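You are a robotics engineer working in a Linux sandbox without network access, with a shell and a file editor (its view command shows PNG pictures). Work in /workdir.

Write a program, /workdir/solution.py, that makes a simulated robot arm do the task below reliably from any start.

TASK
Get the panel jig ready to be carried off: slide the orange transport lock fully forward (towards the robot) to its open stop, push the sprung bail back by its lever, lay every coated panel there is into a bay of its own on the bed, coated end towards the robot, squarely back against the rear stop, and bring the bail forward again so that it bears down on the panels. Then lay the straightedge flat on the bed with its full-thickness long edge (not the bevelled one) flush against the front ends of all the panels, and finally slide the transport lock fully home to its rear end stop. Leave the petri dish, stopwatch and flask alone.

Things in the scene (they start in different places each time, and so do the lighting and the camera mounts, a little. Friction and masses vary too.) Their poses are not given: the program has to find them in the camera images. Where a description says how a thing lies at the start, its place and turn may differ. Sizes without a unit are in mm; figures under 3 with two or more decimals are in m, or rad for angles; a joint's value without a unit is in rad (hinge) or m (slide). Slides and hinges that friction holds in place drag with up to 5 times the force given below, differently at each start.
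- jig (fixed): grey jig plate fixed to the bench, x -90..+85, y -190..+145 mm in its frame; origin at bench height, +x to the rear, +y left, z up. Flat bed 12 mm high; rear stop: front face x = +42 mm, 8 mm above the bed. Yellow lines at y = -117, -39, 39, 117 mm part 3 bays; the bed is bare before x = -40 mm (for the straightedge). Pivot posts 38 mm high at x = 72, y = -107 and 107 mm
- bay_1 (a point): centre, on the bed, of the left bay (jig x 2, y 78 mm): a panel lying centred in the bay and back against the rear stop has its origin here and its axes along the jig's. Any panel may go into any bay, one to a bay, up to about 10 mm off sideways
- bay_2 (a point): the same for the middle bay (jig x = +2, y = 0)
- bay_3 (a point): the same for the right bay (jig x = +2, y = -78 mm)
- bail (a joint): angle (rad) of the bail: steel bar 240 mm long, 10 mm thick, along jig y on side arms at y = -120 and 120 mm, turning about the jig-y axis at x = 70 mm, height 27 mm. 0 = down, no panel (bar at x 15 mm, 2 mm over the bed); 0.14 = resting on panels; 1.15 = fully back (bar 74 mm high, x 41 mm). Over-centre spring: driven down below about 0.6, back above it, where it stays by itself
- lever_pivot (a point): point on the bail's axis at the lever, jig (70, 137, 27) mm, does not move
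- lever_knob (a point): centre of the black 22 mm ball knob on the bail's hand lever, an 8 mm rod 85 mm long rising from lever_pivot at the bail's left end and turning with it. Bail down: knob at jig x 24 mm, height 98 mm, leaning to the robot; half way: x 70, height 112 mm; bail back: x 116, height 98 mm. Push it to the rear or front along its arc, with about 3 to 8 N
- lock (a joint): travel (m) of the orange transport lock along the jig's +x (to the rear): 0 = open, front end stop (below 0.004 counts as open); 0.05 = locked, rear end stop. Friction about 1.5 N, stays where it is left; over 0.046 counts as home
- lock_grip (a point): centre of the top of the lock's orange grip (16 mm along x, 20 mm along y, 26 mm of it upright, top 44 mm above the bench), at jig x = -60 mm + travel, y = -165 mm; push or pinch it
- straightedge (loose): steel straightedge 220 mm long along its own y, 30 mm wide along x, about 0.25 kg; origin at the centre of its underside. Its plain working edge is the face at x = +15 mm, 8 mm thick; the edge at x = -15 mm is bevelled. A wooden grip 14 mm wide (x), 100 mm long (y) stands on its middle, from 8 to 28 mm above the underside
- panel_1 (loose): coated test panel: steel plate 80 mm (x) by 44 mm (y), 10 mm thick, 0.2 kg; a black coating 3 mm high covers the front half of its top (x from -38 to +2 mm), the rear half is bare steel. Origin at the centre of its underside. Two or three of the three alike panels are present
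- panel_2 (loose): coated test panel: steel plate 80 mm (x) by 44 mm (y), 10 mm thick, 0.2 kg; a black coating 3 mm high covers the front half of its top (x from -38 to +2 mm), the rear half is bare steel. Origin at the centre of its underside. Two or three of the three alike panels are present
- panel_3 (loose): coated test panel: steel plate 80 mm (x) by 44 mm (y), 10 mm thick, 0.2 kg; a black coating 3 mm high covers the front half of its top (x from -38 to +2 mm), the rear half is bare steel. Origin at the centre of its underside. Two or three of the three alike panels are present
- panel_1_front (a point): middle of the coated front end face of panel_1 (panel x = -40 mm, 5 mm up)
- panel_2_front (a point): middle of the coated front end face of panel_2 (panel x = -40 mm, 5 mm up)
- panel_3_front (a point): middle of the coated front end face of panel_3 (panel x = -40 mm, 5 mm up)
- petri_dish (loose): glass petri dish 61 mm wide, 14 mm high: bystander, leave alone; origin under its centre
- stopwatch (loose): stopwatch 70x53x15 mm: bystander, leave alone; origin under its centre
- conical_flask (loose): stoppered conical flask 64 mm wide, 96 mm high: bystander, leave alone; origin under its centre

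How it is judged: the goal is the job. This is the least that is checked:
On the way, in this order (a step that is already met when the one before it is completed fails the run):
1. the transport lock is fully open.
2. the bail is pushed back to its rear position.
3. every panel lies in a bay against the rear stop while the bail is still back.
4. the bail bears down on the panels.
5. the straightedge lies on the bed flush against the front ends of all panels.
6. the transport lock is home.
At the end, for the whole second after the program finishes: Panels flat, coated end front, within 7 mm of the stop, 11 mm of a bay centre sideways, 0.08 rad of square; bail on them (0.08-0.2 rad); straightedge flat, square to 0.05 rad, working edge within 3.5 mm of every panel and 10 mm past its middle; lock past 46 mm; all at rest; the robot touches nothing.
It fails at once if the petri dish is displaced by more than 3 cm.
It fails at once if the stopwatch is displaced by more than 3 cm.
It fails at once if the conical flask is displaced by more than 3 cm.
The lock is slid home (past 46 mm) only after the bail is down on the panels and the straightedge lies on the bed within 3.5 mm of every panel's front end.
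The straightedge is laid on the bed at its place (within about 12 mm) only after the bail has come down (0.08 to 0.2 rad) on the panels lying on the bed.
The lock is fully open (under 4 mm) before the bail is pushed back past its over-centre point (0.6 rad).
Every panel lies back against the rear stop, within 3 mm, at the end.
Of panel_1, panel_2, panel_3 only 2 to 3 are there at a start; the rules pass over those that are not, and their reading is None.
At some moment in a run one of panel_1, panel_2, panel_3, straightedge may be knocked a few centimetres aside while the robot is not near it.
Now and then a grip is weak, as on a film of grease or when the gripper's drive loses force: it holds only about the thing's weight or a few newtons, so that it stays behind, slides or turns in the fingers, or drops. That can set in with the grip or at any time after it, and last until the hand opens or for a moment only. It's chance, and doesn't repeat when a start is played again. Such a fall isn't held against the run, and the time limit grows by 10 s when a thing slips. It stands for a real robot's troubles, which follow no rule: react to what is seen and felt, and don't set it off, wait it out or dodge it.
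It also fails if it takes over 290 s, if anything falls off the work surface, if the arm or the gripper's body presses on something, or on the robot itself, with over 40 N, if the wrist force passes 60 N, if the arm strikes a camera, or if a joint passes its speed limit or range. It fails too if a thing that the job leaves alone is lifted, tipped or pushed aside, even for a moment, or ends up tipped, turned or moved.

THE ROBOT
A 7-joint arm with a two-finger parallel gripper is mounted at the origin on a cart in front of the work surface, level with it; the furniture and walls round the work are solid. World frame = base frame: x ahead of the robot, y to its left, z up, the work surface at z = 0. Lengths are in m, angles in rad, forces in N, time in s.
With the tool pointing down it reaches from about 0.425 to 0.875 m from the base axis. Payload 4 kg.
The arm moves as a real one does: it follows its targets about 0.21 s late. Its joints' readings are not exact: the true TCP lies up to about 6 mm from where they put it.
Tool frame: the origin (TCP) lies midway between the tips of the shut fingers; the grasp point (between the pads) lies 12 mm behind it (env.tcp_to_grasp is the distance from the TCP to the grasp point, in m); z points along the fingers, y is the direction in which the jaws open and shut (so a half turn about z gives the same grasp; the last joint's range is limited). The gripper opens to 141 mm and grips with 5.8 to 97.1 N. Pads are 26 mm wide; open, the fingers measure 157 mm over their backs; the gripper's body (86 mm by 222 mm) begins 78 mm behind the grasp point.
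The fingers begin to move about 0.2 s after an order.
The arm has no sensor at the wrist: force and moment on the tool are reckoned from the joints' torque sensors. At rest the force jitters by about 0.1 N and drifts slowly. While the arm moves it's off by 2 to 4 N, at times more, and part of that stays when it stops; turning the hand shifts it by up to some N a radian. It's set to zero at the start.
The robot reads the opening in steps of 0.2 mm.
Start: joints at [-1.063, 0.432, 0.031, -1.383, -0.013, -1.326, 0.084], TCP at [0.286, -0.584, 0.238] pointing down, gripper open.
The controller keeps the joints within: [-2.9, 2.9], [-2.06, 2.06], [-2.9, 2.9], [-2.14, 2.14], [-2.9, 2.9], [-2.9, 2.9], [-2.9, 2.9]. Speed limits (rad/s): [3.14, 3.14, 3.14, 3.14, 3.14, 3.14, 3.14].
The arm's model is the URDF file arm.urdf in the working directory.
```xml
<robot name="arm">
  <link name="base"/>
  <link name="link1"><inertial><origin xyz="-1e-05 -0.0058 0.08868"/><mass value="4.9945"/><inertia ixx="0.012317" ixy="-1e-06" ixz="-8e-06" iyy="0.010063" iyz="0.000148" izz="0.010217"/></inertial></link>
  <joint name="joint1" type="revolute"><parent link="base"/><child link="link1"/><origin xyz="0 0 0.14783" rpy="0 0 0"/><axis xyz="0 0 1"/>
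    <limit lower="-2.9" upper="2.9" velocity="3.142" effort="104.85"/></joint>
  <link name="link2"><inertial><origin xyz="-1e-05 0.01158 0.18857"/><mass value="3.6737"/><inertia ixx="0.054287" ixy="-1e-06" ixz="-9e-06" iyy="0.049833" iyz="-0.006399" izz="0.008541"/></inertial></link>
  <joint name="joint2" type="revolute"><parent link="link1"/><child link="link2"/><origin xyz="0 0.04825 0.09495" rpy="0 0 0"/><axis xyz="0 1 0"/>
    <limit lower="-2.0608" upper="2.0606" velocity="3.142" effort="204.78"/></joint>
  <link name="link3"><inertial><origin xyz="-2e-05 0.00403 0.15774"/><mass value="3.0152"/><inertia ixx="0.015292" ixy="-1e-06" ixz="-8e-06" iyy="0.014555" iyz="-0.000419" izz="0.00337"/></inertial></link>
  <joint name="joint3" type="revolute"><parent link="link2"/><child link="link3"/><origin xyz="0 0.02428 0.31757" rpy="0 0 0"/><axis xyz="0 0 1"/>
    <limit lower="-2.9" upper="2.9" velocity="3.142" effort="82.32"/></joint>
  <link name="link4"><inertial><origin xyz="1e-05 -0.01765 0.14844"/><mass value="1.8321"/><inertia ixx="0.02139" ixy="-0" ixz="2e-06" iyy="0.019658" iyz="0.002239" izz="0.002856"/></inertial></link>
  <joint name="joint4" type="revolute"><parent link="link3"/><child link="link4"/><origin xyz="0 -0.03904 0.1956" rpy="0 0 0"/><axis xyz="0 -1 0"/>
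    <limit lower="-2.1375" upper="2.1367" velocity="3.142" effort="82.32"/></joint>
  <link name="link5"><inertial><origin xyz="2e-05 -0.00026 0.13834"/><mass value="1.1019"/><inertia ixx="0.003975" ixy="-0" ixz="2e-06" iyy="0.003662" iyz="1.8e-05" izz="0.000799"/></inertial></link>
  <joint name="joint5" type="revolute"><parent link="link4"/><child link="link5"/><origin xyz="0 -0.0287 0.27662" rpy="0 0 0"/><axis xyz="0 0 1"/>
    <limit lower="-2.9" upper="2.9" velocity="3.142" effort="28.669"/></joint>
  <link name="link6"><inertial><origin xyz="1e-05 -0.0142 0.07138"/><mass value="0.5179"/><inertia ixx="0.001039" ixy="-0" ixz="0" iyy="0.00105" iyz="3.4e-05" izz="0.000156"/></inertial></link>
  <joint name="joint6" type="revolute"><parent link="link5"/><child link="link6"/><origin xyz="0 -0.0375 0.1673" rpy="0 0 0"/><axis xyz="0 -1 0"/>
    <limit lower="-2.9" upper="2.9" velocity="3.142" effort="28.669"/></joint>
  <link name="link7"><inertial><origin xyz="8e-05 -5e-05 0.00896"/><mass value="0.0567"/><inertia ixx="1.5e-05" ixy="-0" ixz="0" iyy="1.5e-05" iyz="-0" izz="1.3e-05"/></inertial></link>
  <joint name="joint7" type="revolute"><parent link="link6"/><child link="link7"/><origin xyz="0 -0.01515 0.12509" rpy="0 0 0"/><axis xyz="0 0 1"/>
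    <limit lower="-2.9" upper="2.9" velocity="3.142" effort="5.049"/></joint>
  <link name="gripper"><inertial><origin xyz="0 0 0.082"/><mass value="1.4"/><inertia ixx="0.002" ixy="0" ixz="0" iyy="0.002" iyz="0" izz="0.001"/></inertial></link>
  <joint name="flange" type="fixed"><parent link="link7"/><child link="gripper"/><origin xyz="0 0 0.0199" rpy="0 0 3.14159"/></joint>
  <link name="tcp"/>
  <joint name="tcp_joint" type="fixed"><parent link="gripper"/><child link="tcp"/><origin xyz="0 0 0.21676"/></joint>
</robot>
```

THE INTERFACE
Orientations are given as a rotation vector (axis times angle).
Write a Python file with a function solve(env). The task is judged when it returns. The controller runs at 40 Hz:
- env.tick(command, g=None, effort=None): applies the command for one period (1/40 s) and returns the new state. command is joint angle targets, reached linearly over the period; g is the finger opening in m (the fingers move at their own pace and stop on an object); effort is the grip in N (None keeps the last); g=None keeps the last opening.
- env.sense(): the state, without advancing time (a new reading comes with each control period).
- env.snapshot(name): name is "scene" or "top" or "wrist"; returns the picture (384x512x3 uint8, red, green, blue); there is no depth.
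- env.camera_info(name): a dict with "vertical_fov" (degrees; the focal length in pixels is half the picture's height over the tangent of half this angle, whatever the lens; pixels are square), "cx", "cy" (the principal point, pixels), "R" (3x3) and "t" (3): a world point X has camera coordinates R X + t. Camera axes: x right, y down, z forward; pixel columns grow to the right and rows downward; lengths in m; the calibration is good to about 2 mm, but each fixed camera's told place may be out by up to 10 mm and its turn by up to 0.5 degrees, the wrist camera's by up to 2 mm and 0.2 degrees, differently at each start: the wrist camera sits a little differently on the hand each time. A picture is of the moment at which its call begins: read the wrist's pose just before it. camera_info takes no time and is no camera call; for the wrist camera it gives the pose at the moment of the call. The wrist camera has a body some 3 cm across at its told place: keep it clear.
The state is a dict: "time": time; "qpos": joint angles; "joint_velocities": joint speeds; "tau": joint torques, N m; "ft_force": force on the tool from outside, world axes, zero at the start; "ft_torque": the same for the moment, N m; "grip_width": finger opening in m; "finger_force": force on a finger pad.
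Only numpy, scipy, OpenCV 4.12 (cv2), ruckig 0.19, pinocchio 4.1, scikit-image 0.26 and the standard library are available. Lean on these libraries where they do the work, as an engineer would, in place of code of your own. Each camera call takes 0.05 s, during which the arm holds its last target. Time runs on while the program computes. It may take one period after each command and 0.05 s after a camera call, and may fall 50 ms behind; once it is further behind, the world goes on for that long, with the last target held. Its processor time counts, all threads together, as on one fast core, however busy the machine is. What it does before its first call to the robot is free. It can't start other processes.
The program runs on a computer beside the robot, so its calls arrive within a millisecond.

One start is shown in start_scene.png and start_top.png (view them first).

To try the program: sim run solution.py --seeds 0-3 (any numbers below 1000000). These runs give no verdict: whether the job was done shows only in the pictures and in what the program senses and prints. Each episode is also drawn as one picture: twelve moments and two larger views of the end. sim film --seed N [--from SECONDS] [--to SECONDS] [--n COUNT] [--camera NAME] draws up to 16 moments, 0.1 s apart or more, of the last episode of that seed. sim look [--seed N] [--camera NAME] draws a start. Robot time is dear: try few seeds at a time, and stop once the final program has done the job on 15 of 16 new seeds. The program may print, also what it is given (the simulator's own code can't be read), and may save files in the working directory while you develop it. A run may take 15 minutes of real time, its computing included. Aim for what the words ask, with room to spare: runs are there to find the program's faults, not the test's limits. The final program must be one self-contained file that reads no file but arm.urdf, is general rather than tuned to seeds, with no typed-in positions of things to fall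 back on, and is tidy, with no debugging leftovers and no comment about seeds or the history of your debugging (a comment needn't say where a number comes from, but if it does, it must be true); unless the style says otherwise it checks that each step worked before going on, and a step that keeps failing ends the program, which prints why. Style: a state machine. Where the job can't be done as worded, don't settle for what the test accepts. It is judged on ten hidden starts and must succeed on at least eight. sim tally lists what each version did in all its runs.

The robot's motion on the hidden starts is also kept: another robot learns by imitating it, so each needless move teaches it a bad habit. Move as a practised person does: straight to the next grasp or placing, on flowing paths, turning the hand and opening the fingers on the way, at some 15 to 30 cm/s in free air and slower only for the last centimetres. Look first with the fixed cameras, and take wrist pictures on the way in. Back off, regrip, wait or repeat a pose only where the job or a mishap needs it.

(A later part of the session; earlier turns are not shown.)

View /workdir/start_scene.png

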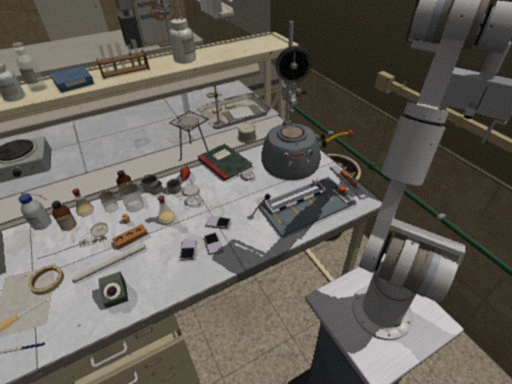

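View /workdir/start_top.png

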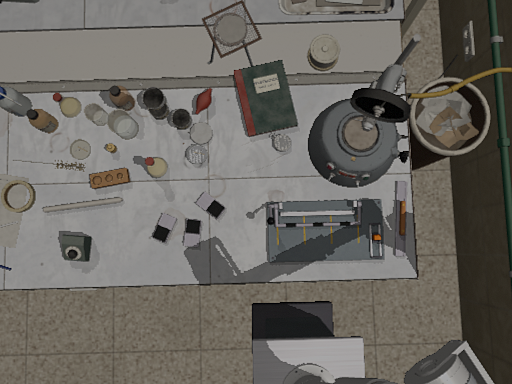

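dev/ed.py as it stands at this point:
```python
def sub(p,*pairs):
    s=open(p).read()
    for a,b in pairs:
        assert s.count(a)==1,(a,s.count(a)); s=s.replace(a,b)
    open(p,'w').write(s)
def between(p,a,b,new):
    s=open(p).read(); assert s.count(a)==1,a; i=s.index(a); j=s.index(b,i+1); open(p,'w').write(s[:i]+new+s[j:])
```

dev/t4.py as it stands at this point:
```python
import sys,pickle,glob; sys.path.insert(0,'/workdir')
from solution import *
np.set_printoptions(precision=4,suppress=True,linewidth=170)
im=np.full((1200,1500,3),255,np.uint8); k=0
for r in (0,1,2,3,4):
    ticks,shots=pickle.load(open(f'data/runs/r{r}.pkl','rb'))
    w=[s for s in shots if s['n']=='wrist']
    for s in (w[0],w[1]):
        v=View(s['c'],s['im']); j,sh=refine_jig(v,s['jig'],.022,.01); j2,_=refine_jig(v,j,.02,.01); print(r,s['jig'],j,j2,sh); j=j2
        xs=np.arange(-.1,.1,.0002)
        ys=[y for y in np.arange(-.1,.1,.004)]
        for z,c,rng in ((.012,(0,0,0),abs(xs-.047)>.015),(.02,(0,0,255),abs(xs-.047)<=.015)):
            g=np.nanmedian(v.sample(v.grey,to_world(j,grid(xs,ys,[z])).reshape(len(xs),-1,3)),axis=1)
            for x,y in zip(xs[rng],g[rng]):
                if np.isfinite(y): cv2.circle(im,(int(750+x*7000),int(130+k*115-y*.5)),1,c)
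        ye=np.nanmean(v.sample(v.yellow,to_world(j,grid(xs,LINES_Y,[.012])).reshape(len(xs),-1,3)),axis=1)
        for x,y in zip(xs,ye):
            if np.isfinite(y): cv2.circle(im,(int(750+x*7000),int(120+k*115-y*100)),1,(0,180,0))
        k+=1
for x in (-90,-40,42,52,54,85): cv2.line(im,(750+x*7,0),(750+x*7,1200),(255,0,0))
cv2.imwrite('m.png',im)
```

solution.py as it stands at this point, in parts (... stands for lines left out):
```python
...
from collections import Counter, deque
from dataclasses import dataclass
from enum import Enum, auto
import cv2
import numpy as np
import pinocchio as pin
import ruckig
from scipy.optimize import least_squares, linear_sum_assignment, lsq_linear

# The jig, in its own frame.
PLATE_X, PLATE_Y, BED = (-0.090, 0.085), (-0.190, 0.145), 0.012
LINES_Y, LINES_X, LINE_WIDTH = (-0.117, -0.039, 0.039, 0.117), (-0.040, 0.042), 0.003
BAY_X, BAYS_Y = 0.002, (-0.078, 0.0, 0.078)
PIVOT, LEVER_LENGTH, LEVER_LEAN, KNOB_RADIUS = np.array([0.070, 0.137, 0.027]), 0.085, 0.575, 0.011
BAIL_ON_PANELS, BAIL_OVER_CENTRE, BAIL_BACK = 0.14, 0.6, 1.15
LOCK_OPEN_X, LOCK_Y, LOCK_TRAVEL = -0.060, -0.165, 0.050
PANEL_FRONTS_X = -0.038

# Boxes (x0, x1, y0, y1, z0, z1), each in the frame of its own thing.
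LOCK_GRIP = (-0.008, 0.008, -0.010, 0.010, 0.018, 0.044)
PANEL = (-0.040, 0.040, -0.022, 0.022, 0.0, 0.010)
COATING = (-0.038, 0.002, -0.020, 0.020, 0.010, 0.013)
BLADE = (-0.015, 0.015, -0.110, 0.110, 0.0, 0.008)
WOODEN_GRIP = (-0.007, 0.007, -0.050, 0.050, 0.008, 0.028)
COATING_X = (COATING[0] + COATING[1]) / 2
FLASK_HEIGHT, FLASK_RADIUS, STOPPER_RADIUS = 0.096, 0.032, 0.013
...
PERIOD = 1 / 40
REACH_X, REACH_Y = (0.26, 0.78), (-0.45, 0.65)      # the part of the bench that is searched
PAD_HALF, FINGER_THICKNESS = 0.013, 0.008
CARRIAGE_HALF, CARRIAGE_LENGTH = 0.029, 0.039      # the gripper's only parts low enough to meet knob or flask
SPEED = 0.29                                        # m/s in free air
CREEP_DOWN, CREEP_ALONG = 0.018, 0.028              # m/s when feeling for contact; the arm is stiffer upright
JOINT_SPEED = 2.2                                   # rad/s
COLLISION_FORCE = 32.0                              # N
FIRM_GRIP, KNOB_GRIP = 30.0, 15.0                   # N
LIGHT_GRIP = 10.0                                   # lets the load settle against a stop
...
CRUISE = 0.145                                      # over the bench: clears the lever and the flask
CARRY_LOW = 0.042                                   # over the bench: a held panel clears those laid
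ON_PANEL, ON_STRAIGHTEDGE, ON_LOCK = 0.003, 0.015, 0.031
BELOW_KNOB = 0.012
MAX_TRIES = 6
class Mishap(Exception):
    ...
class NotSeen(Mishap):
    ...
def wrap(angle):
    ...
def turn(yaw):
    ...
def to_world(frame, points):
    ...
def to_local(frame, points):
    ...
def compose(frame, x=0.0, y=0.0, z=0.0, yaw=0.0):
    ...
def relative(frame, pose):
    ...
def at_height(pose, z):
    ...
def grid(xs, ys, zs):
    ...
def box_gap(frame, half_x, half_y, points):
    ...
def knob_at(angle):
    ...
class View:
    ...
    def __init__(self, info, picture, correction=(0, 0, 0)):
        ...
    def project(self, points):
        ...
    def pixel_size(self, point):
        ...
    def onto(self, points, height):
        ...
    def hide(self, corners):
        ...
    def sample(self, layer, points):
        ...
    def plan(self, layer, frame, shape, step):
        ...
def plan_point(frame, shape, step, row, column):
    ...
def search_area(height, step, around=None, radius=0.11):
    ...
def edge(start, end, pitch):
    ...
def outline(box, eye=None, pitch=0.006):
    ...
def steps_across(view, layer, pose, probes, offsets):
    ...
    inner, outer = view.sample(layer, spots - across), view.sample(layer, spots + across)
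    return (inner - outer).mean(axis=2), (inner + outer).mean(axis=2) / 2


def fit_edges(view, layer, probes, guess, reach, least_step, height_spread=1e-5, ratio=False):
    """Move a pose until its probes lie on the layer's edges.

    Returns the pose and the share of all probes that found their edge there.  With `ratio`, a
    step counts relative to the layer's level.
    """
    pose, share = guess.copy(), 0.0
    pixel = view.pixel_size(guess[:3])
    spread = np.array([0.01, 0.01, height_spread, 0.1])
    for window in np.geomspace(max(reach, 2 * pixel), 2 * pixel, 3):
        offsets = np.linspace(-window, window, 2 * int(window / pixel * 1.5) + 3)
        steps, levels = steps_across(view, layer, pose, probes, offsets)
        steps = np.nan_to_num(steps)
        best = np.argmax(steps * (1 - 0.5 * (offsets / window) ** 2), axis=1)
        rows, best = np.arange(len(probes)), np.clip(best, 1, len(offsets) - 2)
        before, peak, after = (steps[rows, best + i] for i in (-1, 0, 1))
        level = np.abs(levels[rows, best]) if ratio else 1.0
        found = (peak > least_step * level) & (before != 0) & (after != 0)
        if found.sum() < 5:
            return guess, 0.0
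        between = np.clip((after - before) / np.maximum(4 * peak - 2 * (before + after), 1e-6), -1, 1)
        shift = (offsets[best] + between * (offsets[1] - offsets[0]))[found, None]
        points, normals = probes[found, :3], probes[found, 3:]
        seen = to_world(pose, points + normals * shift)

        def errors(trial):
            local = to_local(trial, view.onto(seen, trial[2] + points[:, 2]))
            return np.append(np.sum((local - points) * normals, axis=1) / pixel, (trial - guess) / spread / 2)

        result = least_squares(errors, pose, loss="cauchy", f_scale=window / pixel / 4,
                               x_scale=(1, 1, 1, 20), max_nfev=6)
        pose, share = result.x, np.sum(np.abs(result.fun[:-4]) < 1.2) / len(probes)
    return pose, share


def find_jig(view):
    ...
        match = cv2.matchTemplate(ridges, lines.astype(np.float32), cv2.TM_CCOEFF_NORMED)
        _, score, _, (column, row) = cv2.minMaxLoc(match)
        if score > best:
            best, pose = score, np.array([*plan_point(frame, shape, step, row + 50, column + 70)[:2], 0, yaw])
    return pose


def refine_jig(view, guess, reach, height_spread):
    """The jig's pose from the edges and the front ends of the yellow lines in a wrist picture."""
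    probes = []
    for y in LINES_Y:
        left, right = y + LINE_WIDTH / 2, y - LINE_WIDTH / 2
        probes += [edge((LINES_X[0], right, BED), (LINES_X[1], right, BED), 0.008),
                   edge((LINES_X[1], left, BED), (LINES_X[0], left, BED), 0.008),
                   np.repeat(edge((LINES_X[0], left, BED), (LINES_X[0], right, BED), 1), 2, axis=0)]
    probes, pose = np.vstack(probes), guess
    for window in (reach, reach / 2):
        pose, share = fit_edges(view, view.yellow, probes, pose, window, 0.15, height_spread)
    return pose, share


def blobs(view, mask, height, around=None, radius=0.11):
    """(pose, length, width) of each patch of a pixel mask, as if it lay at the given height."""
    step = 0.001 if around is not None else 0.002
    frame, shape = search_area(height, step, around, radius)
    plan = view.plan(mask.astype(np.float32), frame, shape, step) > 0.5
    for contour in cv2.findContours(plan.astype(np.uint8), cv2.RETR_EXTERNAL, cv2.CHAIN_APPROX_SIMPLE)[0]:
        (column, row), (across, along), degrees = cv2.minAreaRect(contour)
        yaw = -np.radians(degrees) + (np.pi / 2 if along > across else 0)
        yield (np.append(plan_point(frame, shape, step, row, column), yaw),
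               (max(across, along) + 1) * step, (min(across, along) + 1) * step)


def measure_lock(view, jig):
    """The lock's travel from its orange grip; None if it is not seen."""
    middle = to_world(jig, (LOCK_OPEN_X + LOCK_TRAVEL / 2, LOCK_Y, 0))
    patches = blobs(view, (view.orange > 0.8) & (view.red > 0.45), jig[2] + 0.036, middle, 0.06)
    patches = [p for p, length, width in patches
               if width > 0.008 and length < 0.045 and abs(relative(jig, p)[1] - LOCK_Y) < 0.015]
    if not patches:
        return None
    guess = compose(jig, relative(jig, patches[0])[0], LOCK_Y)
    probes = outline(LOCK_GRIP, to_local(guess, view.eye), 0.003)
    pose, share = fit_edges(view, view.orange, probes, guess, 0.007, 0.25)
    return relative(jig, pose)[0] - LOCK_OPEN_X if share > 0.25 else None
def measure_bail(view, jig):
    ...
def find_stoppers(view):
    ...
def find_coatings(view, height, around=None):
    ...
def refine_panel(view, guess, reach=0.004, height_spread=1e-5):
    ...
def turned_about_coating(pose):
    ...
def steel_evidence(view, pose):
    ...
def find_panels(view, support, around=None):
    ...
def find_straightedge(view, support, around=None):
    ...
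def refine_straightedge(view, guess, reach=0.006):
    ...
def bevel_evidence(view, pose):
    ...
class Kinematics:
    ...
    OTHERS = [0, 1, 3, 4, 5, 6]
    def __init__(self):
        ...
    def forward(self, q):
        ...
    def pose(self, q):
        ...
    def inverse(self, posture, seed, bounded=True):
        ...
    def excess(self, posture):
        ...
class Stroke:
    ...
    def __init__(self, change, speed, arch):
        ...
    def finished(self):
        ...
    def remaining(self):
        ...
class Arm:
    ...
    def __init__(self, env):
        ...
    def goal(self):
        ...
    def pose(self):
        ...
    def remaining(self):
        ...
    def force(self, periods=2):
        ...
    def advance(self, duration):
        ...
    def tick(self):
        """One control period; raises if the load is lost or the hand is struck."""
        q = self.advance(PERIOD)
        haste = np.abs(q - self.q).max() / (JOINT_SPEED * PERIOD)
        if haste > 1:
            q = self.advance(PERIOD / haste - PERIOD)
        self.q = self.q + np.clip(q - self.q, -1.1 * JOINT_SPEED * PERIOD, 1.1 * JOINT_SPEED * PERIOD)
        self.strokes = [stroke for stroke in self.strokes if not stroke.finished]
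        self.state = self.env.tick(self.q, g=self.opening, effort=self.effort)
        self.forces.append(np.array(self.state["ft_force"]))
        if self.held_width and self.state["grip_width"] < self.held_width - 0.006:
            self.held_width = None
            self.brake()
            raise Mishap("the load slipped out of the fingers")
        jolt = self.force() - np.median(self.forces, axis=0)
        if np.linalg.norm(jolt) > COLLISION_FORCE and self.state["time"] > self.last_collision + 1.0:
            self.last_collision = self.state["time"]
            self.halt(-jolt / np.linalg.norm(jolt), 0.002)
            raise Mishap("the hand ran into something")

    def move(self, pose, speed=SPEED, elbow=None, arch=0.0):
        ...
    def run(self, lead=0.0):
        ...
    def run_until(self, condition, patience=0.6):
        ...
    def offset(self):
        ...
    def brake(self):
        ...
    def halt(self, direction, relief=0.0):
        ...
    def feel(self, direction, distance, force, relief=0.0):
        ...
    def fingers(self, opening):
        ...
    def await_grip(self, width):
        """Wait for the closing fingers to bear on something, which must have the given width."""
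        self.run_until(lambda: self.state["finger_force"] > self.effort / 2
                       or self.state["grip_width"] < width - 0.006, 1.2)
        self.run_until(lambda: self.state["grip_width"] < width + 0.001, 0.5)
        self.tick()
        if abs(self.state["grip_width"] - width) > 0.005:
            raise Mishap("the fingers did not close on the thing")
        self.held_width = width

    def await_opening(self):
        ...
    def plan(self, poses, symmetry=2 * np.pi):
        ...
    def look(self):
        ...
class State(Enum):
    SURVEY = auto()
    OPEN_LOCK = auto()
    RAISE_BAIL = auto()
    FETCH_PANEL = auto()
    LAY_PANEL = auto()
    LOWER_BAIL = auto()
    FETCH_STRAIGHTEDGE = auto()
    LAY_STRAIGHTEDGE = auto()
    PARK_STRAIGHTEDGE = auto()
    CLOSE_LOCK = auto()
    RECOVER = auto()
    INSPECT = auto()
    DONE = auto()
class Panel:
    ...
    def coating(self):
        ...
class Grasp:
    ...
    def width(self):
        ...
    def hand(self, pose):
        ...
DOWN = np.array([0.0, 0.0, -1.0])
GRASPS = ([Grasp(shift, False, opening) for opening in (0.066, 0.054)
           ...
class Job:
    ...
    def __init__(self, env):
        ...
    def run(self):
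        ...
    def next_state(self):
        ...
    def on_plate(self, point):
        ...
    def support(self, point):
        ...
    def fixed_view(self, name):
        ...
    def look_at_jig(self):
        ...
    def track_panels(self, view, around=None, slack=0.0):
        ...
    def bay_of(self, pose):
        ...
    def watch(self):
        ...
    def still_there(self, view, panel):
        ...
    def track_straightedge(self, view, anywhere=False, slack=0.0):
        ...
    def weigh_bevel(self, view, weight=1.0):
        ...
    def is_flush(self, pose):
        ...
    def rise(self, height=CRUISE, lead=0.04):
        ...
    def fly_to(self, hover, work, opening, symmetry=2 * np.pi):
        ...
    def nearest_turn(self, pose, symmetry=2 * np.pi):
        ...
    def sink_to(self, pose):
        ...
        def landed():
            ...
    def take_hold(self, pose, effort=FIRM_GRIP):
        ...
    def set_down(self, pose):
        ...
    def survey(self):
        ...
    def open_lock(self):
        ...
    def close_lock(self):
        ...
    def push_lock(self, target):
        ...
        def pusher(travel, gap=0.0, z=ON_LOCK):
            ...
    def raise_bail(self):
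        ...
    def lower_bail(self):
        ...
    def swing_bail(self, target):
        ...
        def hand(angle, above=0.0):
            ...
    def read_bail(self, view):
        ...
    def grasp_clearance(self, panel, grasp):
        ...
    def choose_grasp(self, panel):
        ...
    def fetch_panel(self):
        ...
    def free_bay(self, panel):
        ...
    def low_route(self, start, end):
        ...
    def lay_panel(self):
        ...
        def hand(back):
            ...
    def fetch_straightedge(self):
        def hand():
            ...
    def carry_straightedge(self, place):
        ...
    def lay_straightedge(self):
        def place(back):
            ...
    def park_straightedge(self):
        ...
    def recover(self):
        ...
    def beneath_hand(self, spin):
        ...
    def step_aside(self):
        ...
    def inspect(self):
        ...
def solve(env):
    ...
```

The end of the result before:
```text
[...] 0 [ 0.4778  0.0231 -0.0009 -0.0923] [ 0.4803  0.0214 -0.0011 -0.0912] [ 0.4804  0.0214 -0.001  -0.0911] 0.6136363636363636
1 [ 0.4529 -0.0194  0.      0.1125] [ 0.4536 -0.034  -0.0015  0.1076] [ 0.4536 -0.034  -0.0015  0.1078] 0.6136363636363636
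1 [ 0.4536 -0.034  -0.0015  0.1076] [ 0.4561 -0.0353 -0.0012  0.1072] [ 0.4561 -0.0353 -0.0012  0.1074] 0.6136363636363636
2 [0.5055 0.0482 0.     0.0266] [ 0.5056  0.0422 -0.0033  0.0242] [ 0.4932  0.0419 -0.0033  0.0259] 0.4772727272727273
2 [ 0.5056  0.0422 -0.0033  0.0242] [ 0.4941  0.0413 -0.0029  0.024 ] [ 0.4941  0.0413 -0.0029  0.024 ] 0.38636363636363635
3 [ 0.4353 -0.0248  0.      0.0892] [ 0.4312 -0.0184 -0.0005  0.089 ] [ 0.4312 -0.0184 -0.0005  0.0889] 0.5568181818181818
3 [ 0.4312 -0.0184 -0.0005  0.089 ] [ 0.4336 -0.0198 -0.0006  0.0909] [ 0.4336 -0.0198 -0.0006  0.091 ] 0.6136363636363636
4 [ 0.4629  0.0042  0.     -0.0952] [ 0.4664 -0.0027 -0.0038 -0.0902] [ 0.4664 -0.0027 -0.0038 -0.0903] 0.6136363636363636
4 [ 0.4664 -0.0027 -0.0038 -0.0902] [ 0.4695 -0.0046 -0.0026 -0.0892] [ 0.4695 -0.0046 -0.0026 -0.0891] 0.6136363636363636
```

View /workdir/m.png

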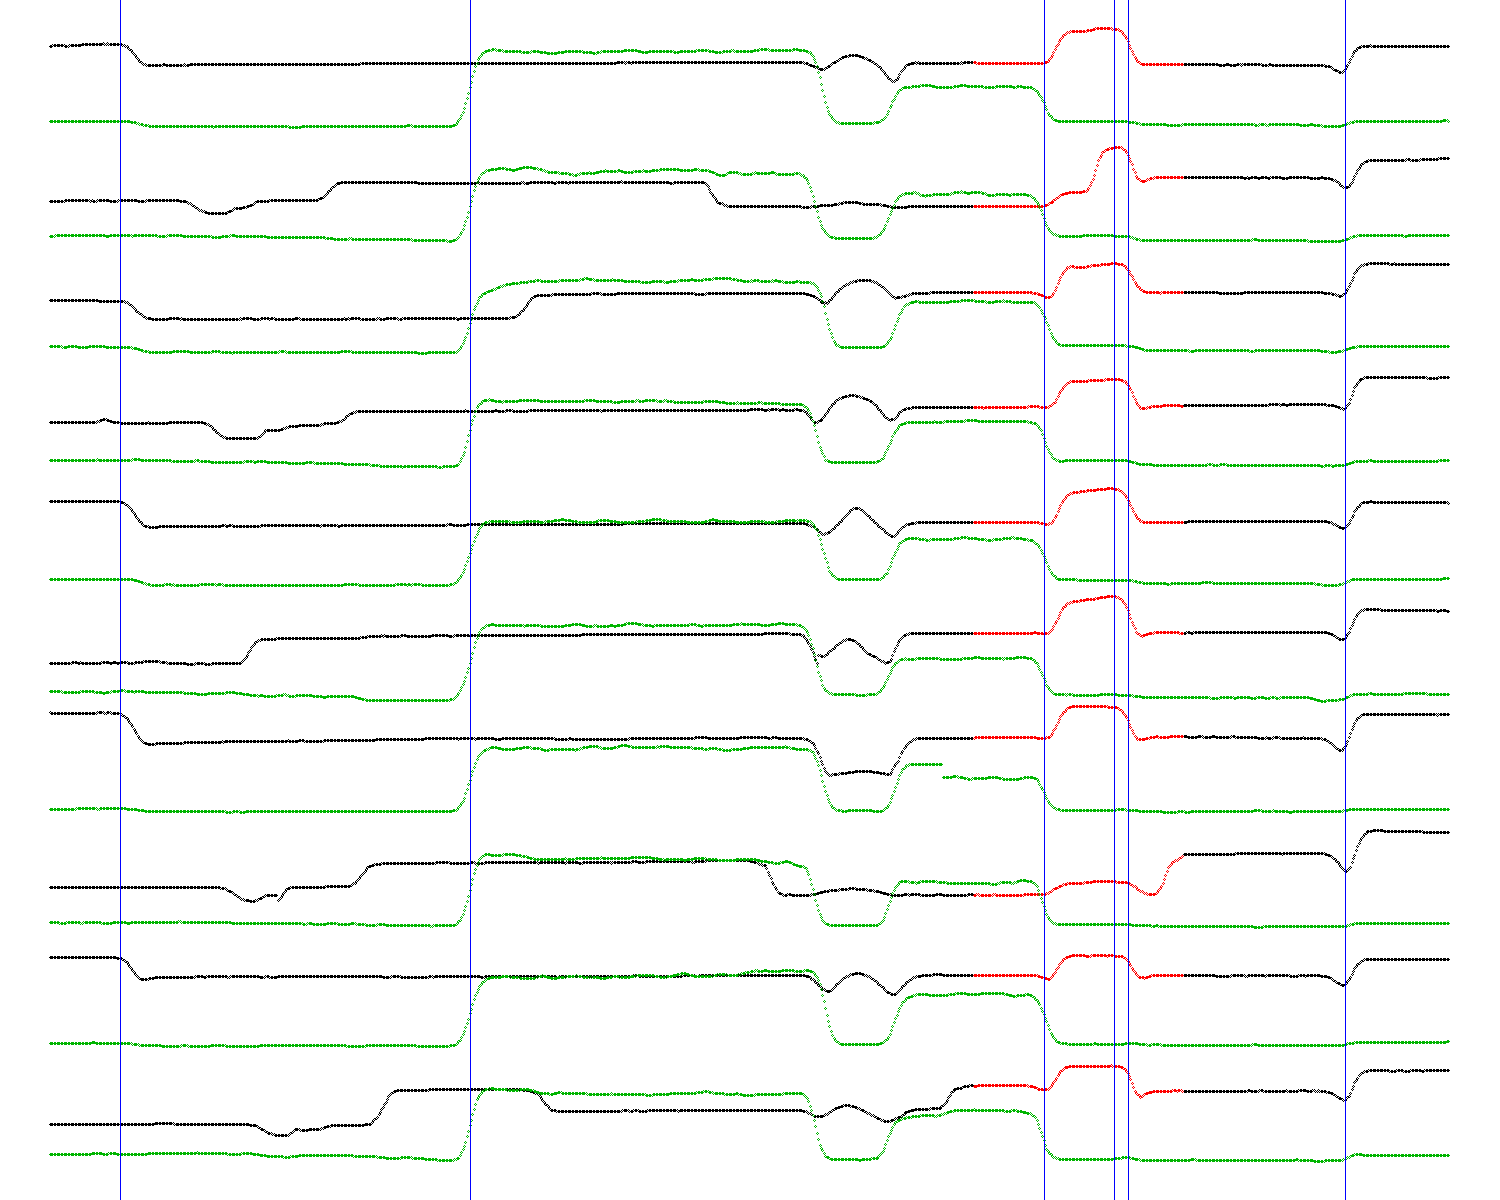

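```bash
cd /workdir; python - <<'E'
import sys; sys.path.insert(0,'dev')
from ed import *
P='solution.py'
between(P,"def refine_jig(","def blobs(",'''def refine_jig(view, guess, reach, height_spread):
    """The jig's pose: sideways, height and turn from the yellow lines, then fore and aft."""
    probes = []
    for y in LINES_Y:
        left, right = y + LINE_WIDTH / 2, y - LINE_WIDTH / 2
        probes += [edge((LINES_X[0], right, BED), (LINES_X[1], right, BED), 0.008),
                   edge((LINES_X[1], left, BED), (LINES_X[0], left, BED), 0.008)]
    probes, pose = np.vstack(probes), guess
    for window, depth in ((reach, reach), (0.002, 0.002)):
        pose, share = fit_edges(view, view.yellow, probes, pose, window, 0.15, height_spread)
        pose = compose(pose, fore_and_aft(view, pose, depth))
    return pose, share


def fore_and_aft(view, jig, reach):
    """The shift along the jig's x on which its crosswise edges agree."""
    offsets = np.arange(-reach - 0.002, reach + 0.002, 0.00025)
    span = np.linspace(-0.1, 0.1, 21)
    profiles = []
    for layer, full_step, x, ys, z, falls in (
            (view.yellow, 0.3, LINES_X[0], LINES_Y, BED, -1), (view.yellow, 0.3, LINES_X[1], LINES_Y, BED, 1),
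            (view.dark, 0.15, STOP_X[0], span, STOP_TOP, 1), (view.dark, 0.15, STOP_X[1], span, STOP_TOP, -1),
            (view.dark, 0.15, PLATE_X[0], span, BED, -1), (view.dark, 0.15, PLATE_X[1], span, BED, 1)):
        probes = np.array([(x, y, z, falls, 0, 0) for y in ys])
        steps = np.nan_to_num(steps_across(view, layer, jig, probes, falls * offsets)[0])
        profiles.append(steps.sum(axis=0) / max(2, np.count_nonzero(steps.any(axis=1))) / full_step)
    votes = np.tanh(profiles).sum(axis=0) * (np.abs(offsets) <= reach)
    near = np.abs(offsets - offsets[votes.argmax()]) < 0.0016
    peaks = [offsets[near][profile[near].argmax()] for profile in profiles if profile[near].max() > 0.5]
    return np.median(peaks) if len(peaks) > 1 else 0.0


''')
sub(P,("(-0.040, 0.042), 0.003\n","(-0.0415, 0.041), 0.003\nSTOP_X, STOP_TOP = (0.0424, 0.0532), 0.020          # the rear stop's bright top face\n"),
("for window, depth in ((reach, reach), (0.002, 0.002)):","for window in (reach, 0.002):"),("fore_and_aft(view, pose, depth)","fore_and_aft(view, pose, window)"),
("Returns the pose and the share of all probes that found their edge there.  With `ratio`, a\n    step counts relative to the layer's level.",
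 "Returns the pose and the share of the probes in sight (counted as at least half of them) that\n    found their edge there.  With `ratio`, a step counts relative to the layer's level."),
("        steps = np.nan_to_num(steps)\n        best = np.argmax","        in_sight = max(np.isfinite(steps[:, len(offsets) // 2]).sum(), len(probes) / 2)\n        steps = np.nan_to_num(steps)\n        best = np.argmax"),
("< 1.2) / len(probes)","< 1.2) / in_sight"),
("self.state[\"grip_width\"] < self.held_width - 0.006","self.state[\"grip_width\"] < self.held_width - 0.003"),
("        self.held_width = width\n","        self.held_width = min(width, self.state[\"grip_width\"])\n"),
)
E
cat > dev/t5.py <<'E'
import sys,pickle,glob,time; sys.path.insert(0,'/workdir')
from solution import *
cv2.setNumThreads(1)
np.set_printoptions(precision=1,suppress=True,linewidth=190,floatmode='fixed')
K=Kinematics()
class E:
    def __init__(s,x): s.x=x
    def sense(s): return s.x['s']
    def camera_info(s,n): return s.x['c']
    def snapshot(s,n): return s.x['im']
def view(s):
    a=Arm.__new__(Arm); a.env=E(s); a.kinematics=K; return a.look()
def load(r): return pickle.load(open(f'data/runs/r{r}.pkl','rb'))
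if __name__=='__main__':
  for r in sys.argv[1:]:
    ticks,shots=load(r); j=None
    for s in shots:
        if s['n']!='wrist' or s['tag'].startswith('fetch'): continue
        v=view(s); t=time.process_time()
        j2,sh=refine_jig(v,s['jig'],.022,.01) if j is None else refine_jig(v,j,.005,.0005); t=time.process_time()-t
        if sh>.2: j=j2
        o=[]
        for p in s['panels']:
            if abs(relative(j,p)[1])<.1 and p[2]>.005:
                q,h=refine_panel(v,at_height(p,j[2]+BED))
                if h>.4: o.append('%.1f(%.2f)'%(relative(j,q)[0]*1e3,h))
        if abs(relative(j,s['se'])[1])<.05: q,h=refine_straightedge(v,s['se']); o.append('SE %s %.2f'%(relative(j,q)*1e3,h))
        print(r,s['tag'][:10].ljust(10),'%5.1f'%s['s']['time'],j2*1e3,'%.2f %dms'%(sh,t*1e3),o)
E
python dev/t5.py 0 1 2 3 4
```

```text
0 open_lock    2.4 [479.1  22.9  -0.9 -94.5] 0.79 43ms []
0 raise_bail   7.4 [481.7  21.3  -1.1 -90.9] 0.79 31ms []
0 raise_bail  10.1 [481.7  21.3  -1.1 -90.9] 0.00 10ms []
0 lay_panel   14.5 [480.1  22.5  -1.1 -91.5] 0.51 28ms []
0 lay_panel   17.0 [479.6  22.2  -1.1 -93.8] 0.80 29ms ['1.9(1.00)']
0 lay_panel   22.1 [480.8  22.0  -1.1 -91.4] 0.50 30ms ['2.0(1.00)']
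0 lay_panel   24.7 [480.3  21.8  -1.1 -92.2] 0.86 31ms ['1.7(0.88)', '1.6(1.00)']
0 lay_panel   29.1 [481.5  21.4  -1.0 -93.1] 0.40 28ms ['1.9(0.72)']
0 lay_panel   31.7 [481.0  21.4  -1.2 -89.7] 0.80 29ms ['1.4(0.56)', '1.7(0.88)', '1.9(1.00)']
0 lower_bail  32.6 [483.6  20.2  -1.2 -80.3] 0.17 28ms []
0 lower_bail  35.1 [482.2  21.1  -1.0 -89.9] 0.75 29ms ['1.0(0.75)']
0 lay_straig  40.2 [481.6  24.9  -0.3 -97.6] 0.33 25ms ['2.0(0.56)', '1.5(0.75)']
0 lay_straig  42.8 [482.6  23.9  -0.4 -90.9] 0.85 32ms ['1.6(0.97)', '1.5(0.89)', 'SE [-53.1  -3.8  11.2  -3.1] 0.97']
0 close_lock  44.0 [479.5  23.0  -0.7 -94.0] 0.76 30ms ['1.9(0.81)', '1.9(0.94)', 'SE [-53.2  -3.0  11.5  29.7] 0.54']
0 inspect     47.5 [479.4  22.2  -0.5 -94.2] 0.75 31ms ['1.9(0.97)', '2.0(0.81)', 'SE [-55.5  -2.7  11.4  -7.7] 0.52']
0 end         48.1 [479.4  22.3  -0.6 -94.4] 0.75 28ms ['1.9(0.97)', '1.8(0.88)', 'SE [-55.4  -2.9  11.4  -0.9] 0.57']
1 open_lock    2.3 [455.2 -33.8  -1.5 106.6] 0.80 43ms []
1 raise_bail   6.5 [457.6 -35.1  -1.2 108.8] 0.79 30ms []
1 raise_bail   9.1 [457.6 -35.1  -1.2 108.8] 0.00 11ms []
1 lay_panel   13.2 [456.0 -34.7  -1.4 107.5] 0.70 34ms []
1 lay_panel   15.7 [455.9 -34.3  -1.5 107.5] 0.80 31ms ['1.6(1.00)']
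1 lay_panel   20.7 [458.2 -34.9  -1.3 109.9] 0.55 28ms []
1 lay_panel   23.2 [457.2 -35.3  -0.9 109.4] 0.80 30ms ['1.3(0.56)', '2.4(0.76)']
1 lay_panel   25.1 [457.2 -35.3  -0.9 108.9] 0.60 30ms []
1 lay_panel   27.5 [457.2 -35.3  -0.9 109.2] 0.80 29ms ['1.3(0.56)', '2.2(1.00)']
1 lay_panel   29.4 [457.4 -35.3  -0.9 109.8] 0.60 28ms []
1 lay_panel   31.9 [457.2 -35.3  -0.9 109.1] 0.80 32ms ['0.8(0.44)', '1.6(1.00)']
1 lay_panel   33.8 [457.2 -35.3  -0.9 109.0] 0.60 33ms []
1 lay_panel   36.2 [457.2 -35.3  -0.9 109.0] 0.80 27ms ['1.7(0.95)']
1 lay_panel   38.1 [457.2 -35.3  -0.8 108.8] 0.60 30ms []
1 lay_panel   40.6 [457.2 -35.3  -0.9 109.1] 0.80 27ms ['0.8(0.44)', '1.0(1.00)']
1 lower_bail  41.4 [458.3 -36.1  -0.9 110.8] 0.15 30ms []
1 lower_bail  43.9 [458.1 -35.5  -0.7 109.9] 0.58 34ms ['1.4(0.56)']
1 raise_bail  44.0 [458.0 -35.5  -0.7 109.7] 0.59 27ms ['1.6(0.56)']
1 raise_bail  46.4 [458.0 -35.5  -0.7 109.7] 0.00 10ms []
1 lay_panel   49.3 [456.7 -34.7  -0.9 108.9] 0.84 32ms ['-27.7(0.44)', '2.0(0.75)']
1 lay_panel   52.0 [456.6 -35.2  -1.0 108.6] 0.83 30ms ['1.5(1.00)', '1.6(0.81)']
1 lower_bail  53.0 [458.3 -35.0  -1.0 108.6] 0.00 10ms []
1 lower_bail  55.4 [458.3 -35.6  -0.4 110.3] 0.75 28ms ['1.2(0.94)', '1.4(0.50)']
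1 lay_straig  60.1 [458.6 -33.8  -0.7 107.2] 0.65 30ms ['1.7(0.81)']
1 lay_straig  62.7 [459.9 -34.4  -0.5 108.6] 0.90 31ms ['1.5(0.77)', 'SE [-53.2  -1.3  11.6  11.9] 0.76']
1 close_lock  64.0 [455.6 -33.9  -0.9 105.3] 0.75 32ms ['1.9(0.92)', 'SE [-53.9  -1.8  12.0   0.6] 0.46']
1 inspect     67.2 [455.4 -34.5  -0.9 105.2] 0.75 27ms ['1.9(1.00)', 'SE [-54.1  -0.3  12.0  62.5] 0.42']
1 end         67.5 [455.4 -34.5  -1.0 106.0] 0.75 27ms ['1.8(0.75)', 'SE [-53.8  -0.9  12.1  56.2] 0.40']
2 open_lock    2.5 [494.6  41.9  -3.2  24.9] 0.80 41ms []
2 open_lock    6.5 [495.4  41.3  -3.0  23.9] 0.75 30ms []
2 open_lock   10.0 [495.4  41.3  -3.0  24.4] 0.75 28ms []
2 open_lock   13.6 [495.4  41.3  -2.9  23.5] 0.75 26ms []
2 open_lock   17.2 [495.4  41.3  -3.0  24.3] 0.75 27ms []
2 open_lock   20.7 [495.4  41.3  -2.9  24.2] 0.75 27ms []
2 end         23.8 [494.6  41.6  -2.0  24.2] 0.75 32ms []
3 open_lock    2.2 [432.6 -18.3  -0.5  87.9] 0.78 42ms []
3 raise_bail   6.2 [435.2 -19.6  -0.6  92.3] 0.79 30ms []
3 raise_bail   8.7 [435.2 -19.6  -0.6  92.3] 0.00 10ms []
3 lay_panel   13.2 [433.4 -19.0  -0.6  90.5] 0.57 34ms []
3 lay_panel   15.6 [433.1 -18.8  -0.7  88.8] 0.72 28ms ['1.6(1.00)']
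3 lay_panel   21.6 [435.0 -20.4  -0.7  93.3] 0.25 27ms []
3 lay_panel   24.1 [434.4 -19.9  -0.4  92.1] 0.80 31ms ['1.4(0.56)', '1.8(1.00)']
3 lower_bail  25.0 [437.3 -20.8  -0.4 111.7] 0.20 28ms []
3 lower_bail  27.4 [435.5 -20.0   0.1  91.4] 0.75 30ms ['1.3(0.44)']
3 lay_straig  32.2 [434.6 -18.5   0.1  89.1] 0.60 28ms ['1.4(0.69)']
3 lay_straig  34.8 [435.2 -18.8   0.7  90.2] 0.85 31ms ['1.9(0.97)', 'SE [-53.1  -4.1  11.2   3.0] 0.82']
3 close_lock  36.1 [432.7 -18.6   0.1  88.0] 0.71 30ms ['2.3(0.94)', 'SE [-51.7  -1.4  11.9   2.2] 0.50']
3 inspect     39.0 [432.7 -19.0   0.1  87.8] 0.75 29ms ['2.2(0.84)', 'SE [-53.5  -4.4  11.9  62.8] 0.31']
3 end         39.3 [432.7 -19.0   0.1  88.4] 0.75 27ms ['2.1(0.88)', 'SE [-54.3  18.9  11.8  -0.9] 0.48']
4 open_lock    2.3 [467.8  -2.8  -3.8 -90.9] 0.80 42ms []
4 raise_bail   6.4 [470.7  -4.7  -2.6 -88.4] 0.79 31ms []
4 raise_bail   9.0 [470.7  -4.7  -2.6 -88.4] 0.00 10ms []
4 lay_panel   13.2 [469.2  -4.1  -3.0 -90.3] 0.59 32ms []
4 lay_panel   15.6 [468.5  -3.7  -3.2 -88.7] 0.80 30ms ['1.7(1.00)']
4 lay_panel   21.2 [470.2  -4.3  -3.0 -87.9] 0.66 31ms ['1.7(1.00)']
4 lay_panel   23.6 [469.3  -4.2  -3.0 -86.5] 0.86 30ms ['1.7(1.00)', '1.4(0.88)']
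4 lay_panel   28.9 [471.3  -4.9  -2.9 -84.9] 0.42 31ms ['1.1(0.50)']
4 lay_panel   31.4 [470.2  -4.5  -2.8 -87.9] 0.80 30ms ['1.6(0.88)', '1.5(0.56)', '1.5(0.86)']
4 lower_bail  32.3 [470.8  -6.1  -2.7 -68.0] 0.15 30ms []
4 lower_bail  34.7 [471.4  -4.9  -2.4 -86.3] 0.75 28ms ['0.9(0.78)', '1.8(0.44)']
4 end         62.7 [472.9  -5.0  -2.4 -87.7] 0.30 24ms ['1.8(1.00)']
```

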